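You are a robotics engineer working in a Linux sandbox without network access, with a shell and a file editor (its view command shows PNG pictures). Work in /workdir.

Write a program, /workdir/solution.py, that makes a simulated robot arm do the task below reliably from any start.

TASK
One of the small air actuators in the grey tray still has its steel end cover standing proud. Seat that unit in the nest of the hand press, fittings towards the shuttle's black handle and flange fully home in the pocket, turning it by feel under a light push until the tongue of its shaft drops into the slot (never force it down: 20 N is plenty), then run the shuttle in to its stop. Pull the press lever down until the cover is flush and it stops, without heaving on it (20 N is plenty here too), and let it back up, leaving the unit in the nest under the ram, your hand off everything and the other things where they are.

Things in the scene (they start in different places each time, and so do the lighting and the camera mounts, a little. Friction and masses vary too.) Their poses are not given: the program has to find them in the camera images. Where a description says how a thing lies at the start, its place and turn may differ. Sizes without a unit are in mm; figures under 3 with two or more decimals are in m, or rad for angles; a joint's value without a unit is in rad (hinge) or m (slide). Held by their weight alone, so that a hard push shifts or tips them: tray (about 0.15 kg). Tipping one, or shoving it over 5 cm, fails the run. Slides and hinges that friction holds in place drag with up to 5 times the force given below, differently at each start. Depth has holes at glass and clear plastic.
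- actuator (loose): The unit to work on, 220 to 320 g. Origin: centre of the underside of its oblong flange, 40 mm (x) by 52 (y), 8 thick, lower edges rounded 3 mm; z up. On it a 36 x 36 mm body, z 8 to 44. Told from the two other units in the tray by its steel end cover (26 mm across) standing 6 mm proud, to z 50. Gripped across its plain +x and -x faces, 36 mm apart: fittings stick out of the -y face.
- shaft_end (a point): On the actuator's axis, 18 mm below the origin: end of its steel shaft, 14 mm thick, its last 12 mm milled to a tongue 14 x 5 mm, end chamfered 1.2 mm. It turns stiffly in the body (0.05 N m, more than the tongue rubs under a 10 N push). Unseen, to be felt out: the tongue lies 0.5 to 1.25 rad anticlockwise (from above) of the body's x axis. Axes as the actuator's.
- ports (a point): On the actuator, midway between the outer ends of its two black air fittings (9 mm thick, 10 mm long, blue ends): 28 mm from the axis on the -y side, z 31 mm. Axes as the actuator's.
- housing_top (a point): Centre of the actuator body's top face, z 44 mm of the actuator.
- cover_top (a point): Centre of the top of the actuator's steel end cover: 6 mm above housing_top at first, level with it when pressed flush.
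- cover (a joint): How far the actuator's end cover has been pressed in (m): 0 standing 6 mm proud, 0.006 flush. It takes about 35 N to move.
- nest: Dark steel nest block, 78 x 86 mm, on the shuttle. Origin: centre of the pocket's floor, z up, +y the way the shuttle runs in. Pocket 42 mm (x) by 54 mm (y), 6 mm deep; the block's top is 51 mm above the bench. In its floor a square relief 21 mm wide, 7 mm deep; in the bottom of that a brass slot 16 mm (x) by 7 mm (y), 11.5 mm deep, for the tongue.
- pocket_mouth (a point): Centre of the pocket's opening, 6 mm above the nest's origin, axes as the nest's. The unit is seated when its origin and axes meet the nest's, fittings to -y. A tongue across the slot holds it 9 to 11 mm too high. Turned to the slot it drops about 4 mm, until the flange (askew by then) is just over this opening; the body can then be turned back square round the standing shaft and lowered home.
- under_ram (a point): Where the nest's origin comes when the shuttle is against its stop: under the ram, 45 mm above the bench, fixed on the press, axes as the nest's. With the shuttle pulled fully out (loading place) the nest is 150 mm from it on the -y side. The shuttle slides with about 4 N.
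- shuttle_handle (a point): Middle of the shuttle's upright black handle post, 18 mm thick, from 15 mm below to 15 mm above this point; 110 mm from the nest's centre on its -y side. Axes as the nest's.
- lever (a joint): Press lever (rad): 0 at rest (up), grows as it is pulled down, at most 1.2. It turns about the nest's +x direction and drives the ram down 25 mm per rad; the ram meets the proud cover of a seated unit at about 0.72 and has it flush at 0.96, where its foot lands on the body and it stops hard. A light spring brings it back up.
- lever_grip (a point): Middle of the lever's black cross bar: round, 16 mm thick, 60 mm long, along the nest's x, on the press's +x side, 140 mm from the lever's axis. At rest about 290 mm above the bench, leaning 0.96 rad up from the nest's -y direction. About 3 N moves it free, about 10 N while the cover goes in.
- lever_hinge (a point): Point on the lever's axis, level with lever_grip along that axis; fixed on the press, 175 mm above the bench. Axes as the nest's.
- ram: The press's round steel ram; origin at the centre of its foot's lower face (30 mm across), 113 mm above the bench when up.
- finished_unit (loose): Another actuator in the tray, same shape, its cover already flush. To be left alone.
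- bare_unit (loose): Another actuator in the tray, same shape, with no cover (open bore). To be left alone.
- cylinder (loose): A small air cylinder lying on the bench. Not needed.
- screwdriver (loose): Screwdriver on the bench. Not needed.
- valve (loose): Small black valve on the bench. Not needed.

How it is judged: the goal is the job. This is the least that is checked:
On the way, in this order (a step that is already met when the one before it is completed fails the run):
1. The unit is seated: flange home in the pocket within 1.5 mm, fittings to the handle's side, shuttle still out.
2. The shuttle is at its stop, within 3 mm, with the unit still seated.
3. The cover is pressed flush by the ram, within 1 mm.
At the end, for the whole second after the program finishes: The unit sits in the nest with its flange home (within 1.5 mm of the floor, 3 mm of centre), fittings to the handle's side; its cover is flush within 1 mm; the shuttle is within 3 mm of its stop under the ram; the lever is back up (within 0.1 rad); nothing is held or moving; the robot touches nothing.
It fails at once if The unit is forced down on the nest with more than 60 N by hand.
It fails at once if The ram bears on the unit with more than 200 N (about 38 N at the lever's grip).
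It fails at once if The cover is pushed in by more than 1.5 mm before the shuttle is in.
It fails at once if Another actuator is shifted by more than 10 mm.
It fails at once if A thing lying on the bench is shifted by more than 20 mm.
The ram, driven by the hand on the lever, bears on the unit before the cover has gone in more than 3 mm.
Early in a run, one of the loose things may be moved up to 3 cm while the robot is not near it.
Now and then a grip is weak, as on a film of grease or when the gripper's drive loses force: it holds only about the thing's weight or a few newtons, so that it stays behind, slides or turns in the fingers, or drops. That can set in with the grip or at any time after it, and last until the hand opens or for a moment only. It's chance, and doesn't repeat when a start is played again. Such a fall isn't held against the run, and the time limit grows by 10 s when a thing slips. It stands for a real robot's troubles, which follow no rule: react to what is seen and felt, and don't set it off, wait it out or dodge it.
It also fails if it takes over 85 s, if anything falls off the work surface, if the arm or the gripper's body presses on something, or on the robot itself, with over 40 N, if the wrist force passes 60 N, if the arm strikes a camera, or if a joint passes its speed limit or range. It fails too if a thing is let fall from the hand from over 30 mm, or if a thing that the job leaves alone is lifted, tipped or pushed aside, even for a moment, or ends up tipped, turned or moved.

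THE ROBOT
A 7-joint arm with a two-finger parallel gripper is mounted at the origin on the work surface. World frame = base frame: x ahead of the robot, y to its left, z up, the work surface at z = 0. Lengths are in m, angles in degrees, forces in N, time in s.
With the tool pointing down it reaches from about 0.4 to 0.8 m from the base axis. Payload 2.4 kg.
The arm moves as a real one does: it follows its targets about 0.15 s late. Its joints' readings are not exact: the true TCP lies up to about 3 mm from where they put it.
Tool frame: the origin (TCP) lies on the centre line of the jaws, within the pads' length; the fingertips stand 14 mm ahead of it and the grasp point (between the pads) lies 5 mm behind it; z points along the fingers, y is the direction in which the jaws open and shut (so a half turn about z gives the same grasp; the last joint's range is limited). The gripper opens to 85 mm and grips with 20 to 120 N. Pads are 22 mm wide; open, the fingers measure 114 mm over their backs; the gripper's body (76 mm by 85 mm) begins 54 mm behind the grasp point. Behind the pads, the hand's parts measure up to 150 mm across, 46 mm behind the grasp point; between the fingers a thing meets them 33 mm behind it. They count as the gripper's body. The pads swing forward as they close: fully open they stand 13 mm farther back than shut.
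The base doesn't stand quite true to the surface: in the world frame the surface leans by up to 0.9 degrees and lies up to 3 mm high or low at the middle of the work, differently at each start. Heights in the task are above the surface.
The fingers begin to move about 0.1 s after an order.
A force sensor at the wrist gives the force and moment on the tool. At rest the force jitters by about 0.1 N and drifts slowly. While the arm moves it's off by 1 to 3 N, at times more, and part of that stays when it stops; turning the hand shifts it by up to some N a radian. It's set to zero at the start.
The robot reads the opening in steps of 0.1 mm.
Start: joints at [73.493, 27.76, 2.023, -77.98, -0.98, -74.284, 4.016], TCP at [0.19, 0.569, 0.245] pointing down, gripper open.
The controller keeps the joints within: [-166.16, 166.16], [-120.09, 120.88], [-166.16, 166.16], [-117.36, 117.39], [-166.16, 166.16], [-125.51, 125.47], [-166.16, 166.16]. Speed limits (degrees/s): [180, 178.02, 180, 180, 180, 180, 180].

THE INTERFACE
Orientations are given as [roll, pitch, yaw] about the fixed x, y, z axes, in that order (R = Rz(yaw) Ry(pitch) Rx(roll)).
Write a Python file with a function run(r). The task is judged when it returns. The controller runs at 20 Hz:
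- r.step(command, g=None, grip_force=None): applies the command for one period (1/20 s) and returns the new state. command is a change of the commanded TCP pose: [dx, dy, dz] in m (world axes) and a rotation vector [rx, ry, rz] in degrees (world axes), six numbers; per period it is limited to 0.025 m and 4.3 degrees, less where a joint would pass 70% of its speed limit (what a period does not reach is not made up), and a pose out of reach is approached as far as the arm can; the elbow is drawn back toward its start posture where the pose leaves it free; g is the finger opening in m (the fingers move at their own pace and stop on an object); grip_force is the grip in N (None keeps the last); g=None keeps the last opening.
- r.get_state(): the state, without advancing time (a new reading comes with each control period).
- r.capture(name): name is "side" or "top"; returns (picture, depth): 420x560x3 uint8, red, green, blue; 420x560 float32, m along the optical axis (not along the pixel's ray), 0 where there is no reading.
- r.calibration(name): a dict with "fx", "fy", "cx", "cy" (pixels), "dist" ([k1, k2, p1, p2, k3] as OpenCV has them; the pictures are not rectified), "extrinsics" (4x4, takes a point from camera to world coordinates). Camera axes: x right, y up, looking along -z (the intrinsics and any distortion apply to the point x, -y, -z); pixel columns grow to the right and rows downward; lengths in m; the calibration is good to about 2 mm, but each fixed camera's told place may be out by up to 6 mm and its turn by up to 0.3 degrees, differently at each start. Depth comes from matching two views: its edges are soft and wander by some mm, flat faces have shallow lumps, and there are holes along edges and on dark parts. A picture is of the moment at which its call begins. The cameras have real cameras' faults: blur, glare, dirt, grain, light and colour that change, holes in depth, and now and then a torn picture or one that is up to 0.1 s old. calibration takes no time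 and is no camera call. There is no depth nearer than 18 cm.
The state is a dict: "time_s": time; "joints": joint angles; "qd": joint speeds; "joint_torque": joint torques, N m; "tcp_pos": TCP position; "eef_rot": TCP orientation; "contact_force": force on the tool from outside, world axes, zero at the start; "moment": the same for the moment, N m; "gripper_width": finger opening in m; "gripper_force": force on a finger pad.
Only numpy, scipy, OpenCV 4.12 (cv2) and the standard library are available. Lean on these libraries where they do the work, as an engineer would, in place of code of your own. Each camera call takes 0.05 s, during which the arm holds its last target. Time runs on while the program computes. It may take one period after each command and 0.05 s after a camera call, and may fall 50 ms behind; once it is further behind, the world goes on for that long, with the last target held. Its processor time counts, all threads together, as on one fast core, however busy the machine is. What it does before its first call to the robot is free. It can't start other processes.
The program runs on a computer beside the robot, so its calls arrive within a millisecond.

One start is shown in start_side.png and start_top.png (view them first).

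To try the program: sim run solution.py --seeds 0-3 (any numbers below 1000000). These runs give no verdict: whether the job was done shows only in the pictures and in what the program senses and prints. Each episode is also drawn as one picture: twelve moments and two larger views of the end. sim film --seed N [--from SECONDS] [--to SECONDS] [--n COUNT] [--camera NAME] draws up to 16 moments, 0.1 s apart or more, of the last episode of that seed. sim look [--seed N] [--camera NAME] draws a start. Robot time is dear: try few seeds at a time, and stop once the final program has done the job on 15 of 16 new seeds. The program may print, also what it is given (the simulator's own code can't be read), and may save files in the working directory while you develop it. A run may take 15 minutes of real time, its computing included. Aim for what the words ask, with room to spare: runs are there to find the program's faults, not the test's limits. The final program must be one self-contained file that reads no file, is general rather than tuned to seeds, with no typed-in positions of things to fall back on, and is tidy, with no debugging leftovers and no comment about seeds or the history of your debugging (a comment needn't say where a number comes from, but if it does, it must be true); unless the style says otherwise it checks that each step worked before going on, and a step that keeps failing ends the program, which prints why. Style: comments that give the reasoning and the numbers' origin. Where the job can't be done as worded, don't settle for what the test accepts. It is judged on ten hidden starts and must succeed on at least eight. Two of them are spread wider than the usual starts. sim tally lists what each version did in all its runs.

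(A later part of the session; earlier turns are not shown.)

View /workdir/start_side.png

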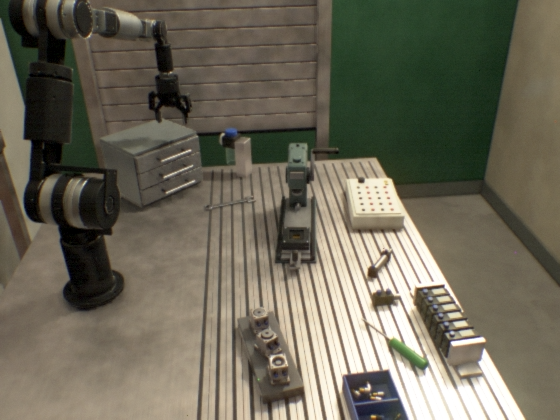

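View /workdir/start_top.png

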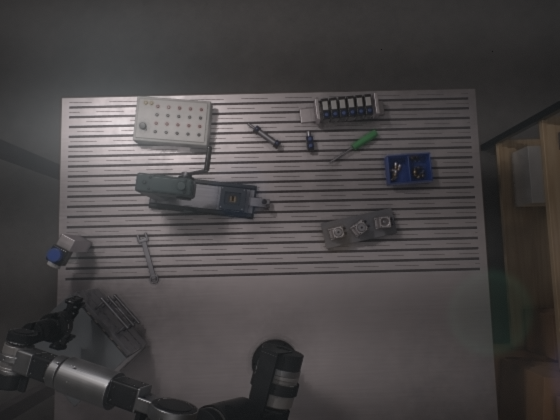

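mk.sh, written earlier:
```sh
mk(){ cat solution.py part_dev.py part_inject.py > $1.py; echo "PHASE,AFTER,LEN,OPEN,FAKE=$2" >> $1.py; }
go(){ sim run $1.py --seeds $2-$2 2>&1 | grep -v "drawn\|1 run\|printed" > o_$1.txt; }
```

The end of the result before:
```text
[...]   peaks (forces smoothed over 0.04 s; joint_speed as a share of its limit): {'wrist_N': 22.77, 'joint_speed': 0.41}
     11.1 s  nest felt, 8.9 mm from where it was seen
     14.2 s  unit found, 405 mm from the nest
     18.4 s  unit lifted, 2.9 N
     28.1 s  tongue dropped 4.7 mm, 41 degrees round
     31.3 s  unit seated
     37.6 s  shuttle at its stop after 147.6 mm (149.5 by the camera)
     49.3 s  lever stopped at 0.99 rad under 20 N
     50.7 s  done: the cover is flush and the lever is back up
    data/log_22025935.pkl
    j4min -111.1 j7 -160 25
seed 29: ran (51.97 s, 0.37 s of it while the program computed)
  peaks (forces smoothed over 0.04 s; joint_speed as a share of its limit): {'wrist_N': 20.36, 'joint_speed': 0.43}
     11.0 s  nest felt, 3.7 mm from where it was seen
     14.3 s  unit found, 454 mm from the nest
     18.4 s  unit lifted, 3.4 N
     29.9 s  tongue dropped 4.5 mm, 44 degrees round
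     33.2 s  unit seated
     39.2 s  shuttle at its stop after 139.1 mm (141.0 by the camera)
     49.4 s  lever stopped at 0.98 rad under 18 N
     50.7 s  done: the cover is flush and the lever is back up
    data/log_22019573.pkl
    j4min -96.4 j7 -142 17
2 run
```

```bash
cd /workdir; . ./mk.sh
cat solution.py > k.py; cat >> k.py <<'E'
def run(r):
    job=Job(r);job.feel_nest();job.seat();ram=job.run_in();job.press(ram);a=job.arm
    # how much further would the shuttle go under 25 N?
    post=ram+(0,-110,6)
    a.step(opening=0);a.move(a.goal+(-85,-110,0),post+(0,-26,80),yaw=SQUARE);a.settle();a.move(post+(0,-26,0),speed=150);a.settle();a.tare()
    h=a.touch(Y,15,6,force=1.5);h2=a.touch(Y,15,6,force=20);print('shuttle first touch',(h-post)[1]+20,'at 20 N',(h2-post)[1]+20)
    a.move(a.goal+(0,-5,0),speed=50,limit=40);a.move(a.goal+(0,0,50));a.fingers(50);a.move(post+(0,0,50),post+(0,0,4),speed=100);a.settle();a.fingers(0,40,soft=[X])
    a.move(a.goal-(ram-job.nest),speed=100,limit=40);a.wait(.3);a.fingers(50);a.move(a.goal+(0,0,90));print('cover now',job.cover_height())
E
sim run k.py --seeds 50-53 | grep -v "printed"
```

```bash
cd /workdir; sed -n '/^# -* the job/,$p' solution.py
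```

```text
seed 50: ran (70.8 s, 0.35 s of it while the program computed)
  peaks (forces smoothed over 0.04 s; joint_speed as a share of its limit): {'wrist_N': 23.54, 'joint_speed': 0.48}
     11.0 s  nest felt, 9.8 mm from where it was seen
     14.6 s  unit found, 558 mm from the nest
     18.7 s  unit lifted, 2.3 N
     30.1 s  tongue dropped 4.7 mm, 51 degrees round
     33.6 s  unit seated
     39.8 s  shuttle at its stop after 149.7 mm (152.5 by the camera)
     50.0 s  lever stopped at 0.98 rad under 20 N
    shuttle first touch -0.13503480636056509 at 20 N 0.08150010451548795
    cover now 44.06714618545695
seed 51: ran (70.77 s, 0.37 s of it while the program computed)
  peaks (forces smoothed over 0.04 s; joint_speed as a share of its limit): {'wrist_N': 26.67, 'joint_speed': 0.47}
     11.4 s  nest felt, 9.8 mm from where it was seen
     14.3 s  unit found, 333 mm from the nest
     18.9 s  unit lifted, 2.1 N
     29.9 s  tongue dropped 4.7 mm, 65 degrees round
     33.6 s  unit seated
     39.7 s  shuttle at its stop after 133.9 mm (134.0 by the camera)
     50.4 s  lever stopped at 0.99 rad under 19 N
    shuttle first touch -0.1527156032394572 at 20 N 0.0507684891939455
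    cover now 44.101835190235946
seed 52: ran (68.28 s, 0.38 s of it while the program computed)
  peaks (forces smoothed over 0.04 s; joint_speed as a share of its limit): {'wrist_N': 25.83, 'joint_speed': 0.47}
     10.3 s  nest felt, 4.7 mm from where it was seen
     13.0 s  unit found, 245 mm from the nest
     17.1 s  unit lifted, 3.1 N
     27.3 s  tongue dropped 4.6 mm, 45 degrees round
     30.7 s  unit seated
     36.8 s  shuttle at its stop after 143.0 mm (145.0 by the camera)
     47.7 s  lever stopped at 0.99 rad under 18 N
    shuttle first touch -0.13664592690824406 at 20 N 0.06969586912271097
    cover now 43.91046945094665
seed 53: ran (70.83 s, 0.38 s of it while the program computed)
  peaks (forces smoothed over 0.04 s; joint_speed as a share of its limit): {'wrist_N': 24.79, 'joint_speed': 0.49}
     10.8 s  nest felt, 4.4 mm from where it was seen
     14.2 s  unit found, 465 mm from the nest
     18.2 s  unit lifted, 2.2 N
     30.0 s  tongue dropped 4.8 mm, 65 degrees round
     33.8 s  unit seated
     40.0 s  shuttle at its stop after 135.6 mm (137.5 by the camera)
     50.3 s  lever stopped at 0.99 rad under 18 N
    shuttle first touch -0.1390101218780444 at 20 N 0.08083065639516107
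    cover now 44.035982524830416
seed 50 drawn, picture: /workdir/pics/film_78_50.png
seed 51 drawn, picture: /workdir/pics/film_78_51.png
seed 52 drawn, picture: /workdir/pics/film_78_52.png
seed 53 drawn, picture: /workdir/pics/film_78_53.png
4 run
```

```text
# ------------------------------------------------------------------ the job
# Heights are in mm over the pocket's floor.

TIP = 14                    # the shut fingertips stand this far ahead of the TCP
TIP_HALF = np.array([6.4, 11])      # their half size across the pads (felt in the pocket) and along them
GRASP = 27                  # TCP over the unit's origin: fingertips about 6 mm clear of the flange
GRIP = 70                   # N on the unit
ON_TONGUE = 11              # unit's origin with its tongue on the relief's floor: 18 - 7
CARRY = 62                  # unit's origin on the way: its shaft clears the other units by 20 mm
SQUARE = np.pi / 2          # hand yaw at which the held unit is square to the nest, with room to turn clockwise
PUSH = 6                    # N while turning: the tongue then rubs less than the shaft holds


class Job:
    def __init__(self, r):
        self.top, self.side = Camera(r, "top"), Camera(r, "side")
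        self.top.look(6)
        self.side.look(3)
        nest, self.press_yaw = find_press(self.top)
        self.seen_travel = find_travel(self.top, nest, self.press_yaw)
        # Each camera's turn is up to 0.3 degrees out, so the mean is the better vertical.
        normal = self.top.normal + self.side.normal
        self.arm = Arm(r, nest, upright(normal / np.linalg.norm(normal)) @ rot_z(self.press_yaw))
        self.nest = None            # the nest's origin in the arm's own readings; also the camera's error
        self.pad_force = 0          # what the pads read when the present grip was taken
        self.tray_pose = None       # TCP place and hand yaw of the grasp in the tray
        self.weak = False           # whether the present grip has shown signs of giving
        self.weight = None          # of the unit, N
        self.missed_slot = False
        self.felt_home = False

    def say(self, text):
        print(f"{self.arm.state['time_s']:5.1f} s  {text}")

    def over_nest(self):
        return self.nest + (CARRY + GRASP) * Z

    # ---- the nest

    def feel_nest(self):
        """The camera may be 10 mm out, too much for the slot or for a grasp that must
        not shove the tray. So the shut fingertips feel out the pocket first."""
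        arm = self.arm
        high = 345 - NEST_HEIGHT / MM                    # over the press's head and its lever
        rim = np.array([-30, 0, 6 + TIP])                # the block's top beside the pocket
        arm.step(opening=0)
        arm.move(np.r_[arm.goal[:2] * 0.95, high], (-60, -20, high), (-30, -20, 200), rim + 11 * Z,
                 yaw=SQUARE, lean=np.zeros(3), speed=400)
        arm.settle()
        arm.tare()
        hit = arm.touch(-Z, 22, 10)
        if hit is None:
            raise Failed("the nest block is not where it was seen")
        floor = hit[2] - TIP - 6
        over, inside = floor + TIP + 9, floor + TIP + 2
        for x, y in ((0, 0), (9, 0), (-9, 0), (0, 10), (0, -10)):
            arm.move((*arm.goal[:2], over), (x, y, over), speed=80)
            arm.wait(0.1)
            if arm.touch(-Z, over - inside, 12) is None:
                break
        else:
            raise Failed("the pocket is not where it was seen")
        play = np.array([21, 27]) - TIP_HALF
        right = arm.touch(X, 2 * play[0] + 3, 20)
        if right is None:
            raise Failed("the pocket's wall is not to be felt")
        arm.move(arm.goal - X * (2 * play[0] - 6), speed=70)
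        left = arm.touch(-X, 10, 15)
        if left is None or abs(right[0] - left[0] - 2 * play[0]) > 2.5:
            raise Failed("what the fingers feel is not the pocket")
        x = (right[0] + left[0]) / 2
        arm.move((x, y, inside), speed=70)
        # One wall will do along y: the near one, gently, for the shuttle slides with 4 N.
        near = arm.touch(-Y, 2 * play[1] + 3, 15, force=1.5)
        if near is None:
            raise Failed("the pocket's wall is not to be felt")
        self.nest = np.array([x, near[1] + play[1], floor])
        self.say(f"nest felt, {np.linalg.norm(self.nest):.1f} mm from where it was seen")
        arm.move(arm.goal + 3 * Y, self.over_nest())

    # ---- holding the unit

    def mind_grip(self):
        """A sound grip keeps its pad force within 3 N under every load of this job; when
        it gives, the reading jumps up or down. The fingers then squeeze their hardest."""
        arm = self.arm
        if arm.width < 20:                               # less than the cover, the last thing to hold it by
            raise Lost("the unit has slipped out of the fingers")
        if abs(arm.state["gripper_force"] - self.pad_force) > 4.5 and not self.weak:
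            self.weak, arm.grip = True, 120
            self.say("the grip has gone weak")

    def insist_on_sound_grip(self):
        self.mind_grip()
        if self.weak:
            raise Failed("it is not fit to carry the unit")

    def insist_on_no_sliding(self):
        """The pad force collapses while the unit really slides; standing on its tongue, it then leans over."""
        self.mind_grip()
        if self.arm.state["gripper_force"] < 0.6 * GRIP:
            raise Failed("the unit has moved in the fingers")

    def grip(self):
        """Close on the standing unit's body. A sound grip reads within 3 N of the force
        asked for; one that does not is let go and taken afresh."""
        arm = self.arm
        for attempt in range(3):
            if attempt:
                self.say("the grip is weak; taking it again")
                arm.fingers(40)
            # The pads swing down as they close, and the unit must not be dragged sideways.
            arm.fingers(0, GRIP, soft=[rot_z(arm.yaw)[:, 1], 0.7 * Z])
            if not 33.5 < arm.width < 38.5:
                raise Lost(f"the fingers closed to {arm.width:.0f} mm, not on the body's plain faces")
            self.pad_force = arm.state["gripper_force"]
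            if abs(self.pad_force - GRIP) < 5:
                break
        self.weak = False
        arm.watch = self.mind_grip

    def let_go(self, opening=55):
        arm = self.arm
        arm.watch = None
        arm.stop()
        arm.fingers(max(opening, arm.width))

    def reach_down(self, place):
        """Bring the open fingers down round the unit."""
        arm = self.arm
        arm.settle()
        arm.tare()
        above = arm.goal.copy()
        try:
            arm.move(place, speed=70, limit=6)
        except Failed:
            arm.move(above, speed=100, limit=np.inf)
            raise Lost("a finger came down on something") from None
        arm.settle()
        arm.tare()

    # ---- the tray

    def go_to_unit(self):
        """Look at the tray while the hand is out of the way over the nest, then go there."""
        arm = self.arm
        for tries_left in (2, 1, 0):
            arm.move((*arm.goal[:2], self.over_nest()[2]), self.over_nest())
            arm.step(opening=62)
            arm.wait(0.1)
            self.top.look(6)
            self.side.look(6)
            try:
                seen, yaw, beside = find_unit(self.top, self.side)
            except Failed:
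                if tries_left:
                    continue
                raise
            likeness = Patch(self.side, beside, 1).match("proud", yaw, True).max()
            origin = arm.local(seen) + self.nest
            origin[2] = self.nest[2] + (TRAY_HEIGHT - NEST_HEIGHT) / MM
            # The last joint stands at about the bearing less the hand's yaw. With the elbow's
            # help that spans a full turn, so go whichever way round keeps it within +-180 degrees.
            bearing = np.arctan2(seen[1], seen[0])
            self.tray_pose = origin + GRASP * Z, bearing - wrap(bearing - yaw - SQUARE) - self.press_yaw
            arm.move((*origin[:2], arm.goal[2]), origin + 78 * Z, yaw=self.tray_pose[1], speed=350)
            # The tray may have been moved meanwhile. The side camera sees in under the hand.
            self.side.look(3)
            if Patch(self.side, beside, 1).match("proud", yaw, True).max() > 0.6 * likeness:
                self.say(f"unit found, {np.linalg.norm(origin[:2]):.0f} mm from the nest")
                return
            self.say("the unit is no longer where it was seen")
        raise Failed("the unit does not stay where it is seen")

    def lift(self):
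        """Grip the unit and lift it straight up, so that a grip that gives lets it back into its hole."""
        arm = self.arm
        place = self.tray_pose[0]
        self.reach_down(place)
        self.grip()
        arm.watch = self.insist_on_sound_grip
        for _ in range(8):                               # 12 mm, giving way so as not to drag the tray
            arm.goal = arm.goal + 1.5 * Z
            arm.give_way([X, Y])
            arm.step()
        arm.wait(0.25)
        self.weight = -arm.tare()
        if self.weight < 1.1:                            # it weighs 2.2 to 3.1 N
            raise Failed("the unit stays behind")
        arm.move((*arm.goal[:2], self.over_nest()[2]), speed=200)
        self.say(f"unit lifted, {self.weight:.1f} N")

    def put_back(self):
        """Stand the unit in its hole in the tray again: let go there, it sits upright
        on its flange, however it had turned in the fingers."""
        arm = self.arm
        arm.watch = self.mind_grip
        arm.stop()
        place, yaw = self.tray_pose
        if np.linalg.norm((arm.pos - place)[:2]) > 20:
            self.leave_nest()
            arm.move((*place[:2], arm.goal[2]), place + 45 * Z, yaw=yaw)
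        # It can have moved only along the pads. Beside the hole, its shaft stops it 18 mm high.
        highest = 0
        for shift in (0, 5, -5, 10, -10, 0):
            height = highest + 4 if highest else min(arm.goal[2] - place[2], 30)
            arm.move((*arm.goal[:2], place[2] + height), place + rot_z(yaw) @ (shift, 0, height), speed=100)
            arm.settle()
            arm.tare()
            hit = arm.touch(-Z, max(height, 0) + 6, 18, force=1.8)
            if hit is None or hit[2] - place[2] < max(10, highest - 8):
                self.let_go()
                return
            highest = max(highest, hit[2] - place[2])
        raise Failed("the unit does not go back into its hole")

    # ---- seating it

    def carry(self):
        """To the nest by the shortest way. A weak grip cannot be mended in the air, so the hand goes on."""
        self.arm.watch = self.mind_grip
        self.arm.move(self.over_nest(), self.nest + (GRASP + 38) * Z, yaw=SQUARE, speed=330)

    def leave_nest(self):
        """Lift the unit out of the nest. It is turned square first, so that it can be
        gripped again if it stays behind."""
        arm = self.arm
        arm.move(arm.goal + 1.5 * Z, yaw=SQUARE, limit=30)
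        standing = arm.goal.copy()
        arm.move(standing + 12 * Z, speed=50, limit=30)
        arm.wait(0.25)
        if self.weak and arm.force[2] > 0.8:             # since the unit hung free: the nest still bears some of it
            arm.move(standing, speed=50, limit=30)
            self.let_go(40)
            self.grip()
        arm.move((*standing[:2], self.over_nest()[2]), speed=150)

    def feel_walls(self, axis):
        """Where along this axis the tongue meets a wall on either side; None if it does not.
        The force is barely over the sensor's noise: 0.6 N can swing a greasy unit in the fingers."""
        far = self.arm.touch(axis, 12, 10, force=0.5)
        near = None if far is None else self.arm.touch(-axis, 17, 10, force=0.5)
        return None if near is None else (far @ axis, near @ axis)

    def find_relief(self):
        """Put the tongue into the relief and centre it between the walls. Returns the TCP's
        place with the tongue on the relief's floor, or None if it went straight into the slot.

        The fingers centre the unit in x; in y it is only as good as the camera."""
        arm = self.arm
        expected = self.nest + (GRASP + ON_TONGUE) * Z
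        for last, dy in ((False, 0), (False, 5), (False, -5), (True, 0)):
            # From 13 mm up the tongue is level with the block's top; a unit that has slid hangs lower.
            clear = expected[2] + (27 if self.weak else 13)
            if arm.goal[2] < clear:
                arm.move((*arm.goal[:2], clear), speed=60)
            arm.move((expected[0], expected[1] + dy, clear), yaw=SQUARE, speed=80)
            arm.settle()
            arm.tare()
            arm.watch = self.insist_on_no_sliding
            hit = arm.touch(-Z, clear - expected[2] + 17, 11)
            if hit is None:
                raise Failed("nothing is felt under the unit")
            # Beside the relief it stands 7 mm higher; the grasp's height is good to about 3.
            if hit[2] > expected[2] + 5.5 and not (last or self.weak):
                continue
            arm.move((*arm.goal[:2], hit[2] + 2.8), speed=20)
            arm.wait(0.15)
            walls = self.feel_walls(Y)
            if walls is None:
                continue
            # The tongue has at least 7 mm of play in the relief, but only 2 in the slot.
            centre = np.array([expected[0], np.mean(walls), hit[2]])
            if np.ptp(walls) > 5:
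                if self.missed_slot:                     # then x is in doubt too
                    arm.move((*centre[:2], arm.goal[2]), speed=30)
                    centre[0] = self.nest[0] = np.mean(self.feel_walls(X) or centre[0])
                return centre
            if hit[2] > expected[2] - 5 and not self.weak:
                raise Failed("the unit is wedged high in the nest")
            arm.move((*centre[:2], arm.goal[2]), speed=30)
            return None
        raise Failed("the relief is not to be felt")

    def push(self):
        """The force on the tongue while turning. A weak grip can add little to the unit's weight."""
        return self.weight + 1.3 if self.weak else PUSH

    def turn_in(self, centre):
        """Turn the unit under a light push until its tongue drops, then back to square, and
        lower it. Returns whether it was felt to go all the way home in a sound grip."""
        arm = self.arm
        offset = centre - self.nest                      # the unit's axis is off the hand's, so the hand circles it

        def turn_to(angle):
            now = arm.yaw - SQUARE
            arm.goal[:2] += (rot_z(angle) @ offset - rot_z(now) @ offset)[:2]
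            arm.yaw = SQUARE + angle
            if abs(arm.wrench[5]) > 0.4:                 # N m; the shaft turns with 0.05
                raise Failed("the unit jams as it is turned")

        arm.move((*centre[:2], centre[2] + 1), speed=30)
        arm.wait(0.15)
        standing = max(centre[2], arm.rest(self.push(), 3.5))
        # Clockwise by up to 1.25 rad, or more if an earlier try has turned the shaft. (The
        # other way round would also find the slot, but the shaft has an end stop in the body.)
        # 20 degrees/s: the tongue fits the slot over 17 degrees, and needs 0.5 s to sink past its chamfer.
        for angle in np.arange(0, -1.85, -np.radians(20) / RATE):
            if arm.pos[2] < standing - 2.4:          # twice the chamfer
                break
            turn_to(angle)
            arm.give_way([X, Y], slack=2)
            arm.bear_down(self.push())
            arm.step()
        else:
            self.missed_slot = True
            raise Failed("the tongue does not drop into the slot")
        arm.watch = self.mind_grip
        drop = standing - arm.rest(self.push(), 5)
        if drop > 7:                                     # the flange lands on the block after 5 at most
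            raise Failed("the fingers slide down the unit")
        self.say(f"tongue dropped {drop:.1f} mm, {np.degrees(SQUARE - arm.yaw):.0f} degrees round")
        sound = not self.weak
        if self.weak:                                    # on its flange it can be let go, and rights itself
            self.let_go(40)
            self.grip()
        askew = arm.pos[2]
        arm.goal[2] = askew + 1                          # flange just clear, tongue still 4 mm in
        while arm.yaw < SQUARE:
            turn_to(min(arm.yaw - SQUARE + np.radians(60) / RATE, 0))
            arm.give_way([X, Y], slack=1)
            arm.step()
        arm.wait(0.2)
        home = arm.rest(9, 9)
        if askew - home < 3:                             # let go like this, it might topple
            raise Failed("the flange does not enter the pocket")
        # From tongue to home is 11 mm, less the 0.4 by which the tongue sinks onto the slot's edges.
        return sound and not self.weak and abs(standing - home - 10.6) < 0.6

    def cover_height(self):
        """Height of the cover's top, by a touch far lighter than the 35 N that would move it."""
        arm = self.arm
        clear = self.nest + (50 + 18 + 2 + TIP) * Z       # over a unit even if it stands on the pocket's floor
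        if arm.goal[2] < clear[2]:
            arm.move((*arm.goal[:2], clear[2]), speed=150)
        arm.step(opening=0)
        arm.move(clear, yaw=SQUARE, speed=100)
        arm.fingers(0, 20)
        arm.tare()
        hit = arm.touch(-Z, 17, 15)
        hit = arm.touch(-Z, 12, 7) if hit is None else hit   # slowest where the cover should be
        return None if hit is None else hit[2] - TIP - self.nest[2]

    def take_from_nest(self, cover):
        arm = self.arm
        arm.move(arm.goal + 3 * Z, speed=30)
        arm.fingers(85)                                  # wide, for it may lean
        self.reach_down(self.nest + (cover - 50 + GRASP) * Z)
        self.grip()

    def insert(self):
        """Seat the held unit and let go of it."""
        centre = self.find_relief()
        if centre is None:
            self.arm.watch = self.mind_grip
            self.arm.rest(9, 9)
        else:
            self.felt_home = self.turn_in(centre)
        self.let_go()

    def seat(self):
        """Bring the unit from the tray and seat it. Each kind of trouble has its own way back."""
        arm = self.arm
        from_tray = [self.lift, self.carry, self.insert]
        steps = [self.go_to_unit, *from_tray]
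        for _ in range(6):
            try:
                for step in steps:
                    step()
            except Lost as trouble:
                self.say(trouble)
                self.let_go()
                if np.linalg.norm((arm.pos - self.nest)[:2]) > 20:
                    steps = [self.go_to_unit, *from_tray]    # it may stand in its hole still, or again
                    continue
            except Failed as trouble:
                if arm.watch is None:                    # nothing in the hand to try again with
                    raise
                self.say(f"{trouble}; standing the unit in the tray to start again")
                steps = [self.put_back, *from_tray]
                continue
            if self.felt_home:
                self.say("unit seated")
                return
            # The hand's own height proves nothing if the unit may have slid in it.
            cover = self.cover_height()
            if cover is None or cover < 49:
                raise Failed("no unit with a proud cover stands in the nest")
            if cover < 51:
                self.say(f"unit seated, its cover {cover:.1f} mm over the pocket's floor")
                return
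            self.say(f"the unit stands {cover - 50:.1f} mm too high; taking it back to the tray")
            steps = [functools.partial(self.take_from_nest, cover), self.put_back, *from_tray]
        raise Failed("the unit could not be seated in six tries")

    # ---- the press

    def run_in(self):
        """Push the handle post with the side of the shut fingers. Returns under_ram."""
        arm = self.arm
        # Fingertips 8 mm under the pocket's floor: well down the post, clear of the arm it stands on.
        on_post = self.nest + (0, -110 - 9 - TIP_HALF[1], TIP - 8)
        clear = max(arm.goal[2], self.nest[2] + 50 + TIP + 12)   # over the unit's cover
        arm.move((*arm.goal[:2], clear), speed=200)
        arm.wait(0.1)
        arm.grip = 20
        arm.step(opening=0)
        arm.move((on_post[0], on_post[1] - 6, clear + 10), speed=250)
        arm.move(on_post - 6 * Y, speed=200)
        arm.settle()
        arm.tare()
        arm.move(on_post + 2 * Y, speed=25, limit=32)    # it may drag with 20 N
        arm.move(on_post + (self.seen_travel - 9) * Y, speed=80, limit=35)
        arm.wait(0.1)
        for _ in range(3):
            stop = arm.touch(Y, 25, 12, force=-arm.force[1] + 7)
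            if stop is None:
                raise Failed("the shuttle's stop is not to be felt")
            travel = stop[1] - on_post[1]
            if travel > self.seen_travel - 6:
                self.say(f"shuttle at its stop after {travel:.1f} mm ({self.seen_travel:.1f} by the camera)")
                arm.move(arm.goal - 10 * Y, speed=60, limit=45)
                return self.nest + travel * Y
        raise Failed(f"the shuttle sticks {self.seen_travel - travel:.0f} mm short of the ram")

    def swing(self, angle, speed):
        """One period along the lever's arc at `speed` mm/s, giving way along the lever."""
        arm = self.arm
        turn = speed / RATE / LEVER_LENGTH
        arm.goal = arm.goal + LEVER_LENGTH * (outward(angle + turn) - outward(angle))
        arm.give_way([outward(angle + turn)])
        arm.step()
        return angle + turn

    def stroke(self):
        """Pull the gripped bar down to its hard stop and bring it back up. Returns whether
        the stop was felt. The bar rolls up the pads by a few mm, so the stop comes at a
        hand angle of about 0.99; much later than that, the bar has slid."""
        arm = self.arm
        hinge = arm.pos - LEVER_LENGTH * outward(0)

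        def reached():
            _, y, z = arm.pos - hinge
            return LEVER_REST - np.arctan2(z, -y)

        def load():
            return -arm.force @ np.cross(X, outward(reached()))

        angle, angles, pressing = 0, [], []
        for _ in range(14 * RATE):
            angles.append(reached())
            if 0.8 < angles[-1] < 0.93:
                pressing.append(load())
            # The stop is a load clearly over what moves the cover, with the lever standing still.
            near_stop = angles[-1] > 0.945
            most = np.clip(np.median(pressing) + 5, 17, 24) if near_stop and pressing else 24
            stopped = len(angles) > 5 and np.ptp(angles[-5:]) < 0.003 and load() > most - 2
            if stopped or angles[-1] > 1.12:
                break
            # Slow before the ram meets the cover, and slower before the stop, lest the lag heave on it.
            speed = 5 if near_stop else 25 if angles[-1] > 0.58 else 80
            angle = self.swing(angle, min(speed, 3 * (most - load())))
        force, end = load(), reached()
        for _ in range(4 * RATE):
            # A hard pull upwards is the lever at its upper stop with the bar slid in the pads.
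            if angle < 0.02 or (angle < 0.4 and load() < -12):
                break
            angle = self.swing(angle, -90 if angle > 0.15 else -45)
        arm.wait(0.25)
        if stopped and end < 0.94:
            raise Failed(f"the lever stops at {end:.2f} rad, short of flush")
        self.say(f"lever {'stopped' if stopped else 'not stopped'} at {end:.2f} rad under {force:.0f} N")
        return stopped

    def press(self, under_ram):
        arm = self.arm
        bar = under_ram + HINGE + LEVER_LENGTH * outward(0)
        # Upright, the hand reaches 0.76 m at this height. Leaning in along the bar, the wrist
        # (0.3 m up the hand) stays nearer, and the pads still lie flat on the bar.
        reach = np.linalg.norm(arm.world(bar)[:2])
        lean = -Y * np.clip((reach - 0.72) / 0.3, 0, 0.3)
        up = Rotation.from_rotvec(lean).apply(Z)
        arm.step(opening=50)
        arm.move(arm.goal + (0, -30, 60), bar + (-85, -110, 35), bar + 35 * up, yaw=0, lean=lean)
        flush = False
        for _ in range(4):
            arm.settle()
            arm.tare()
            arm.move(bar - 5 * up, speed=70, limit=6)
            arm.settle()
            # A light grip: the bar has to turn between the pads, and their friction adds to the pull.
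            arm.fingers(0, 28, soft=[Y])
            if not 12 < arm.width < 19:
                arm.fingers(50)
                raise Failed("the lever's bar is not at its place")
            flush = flush or self.stroke()
            # The bar is between the fingers, so it is up if they are: 8 mm in y is 0.07 rad.
            is_up = arm.width > 12 and abs(arm.pos[1] - bar[1]) < 8
            arm.fingers(50)
            if flush and is_up:
                arm.move(bar + 35 * up, speed=150)
                arm.settle()
                return
            self.say("the bar has slid in the fingers; gripping it again")
        raise Failed("the lever could not be pulled to its stop")


def run(r):
    cv2.setNumThreads(1)
    job = None
    try:
        job = Job(r)
        job.feel_nest()
        job.seat()
        job.press(job.run_in())
        job.say("done: the cover is flush and the lever is back up")
    except Failed as trouble:
        print(f"Stopped: {trouble}.")
        if job:
            job.arm.watch = None
            job.arm.stop()
```

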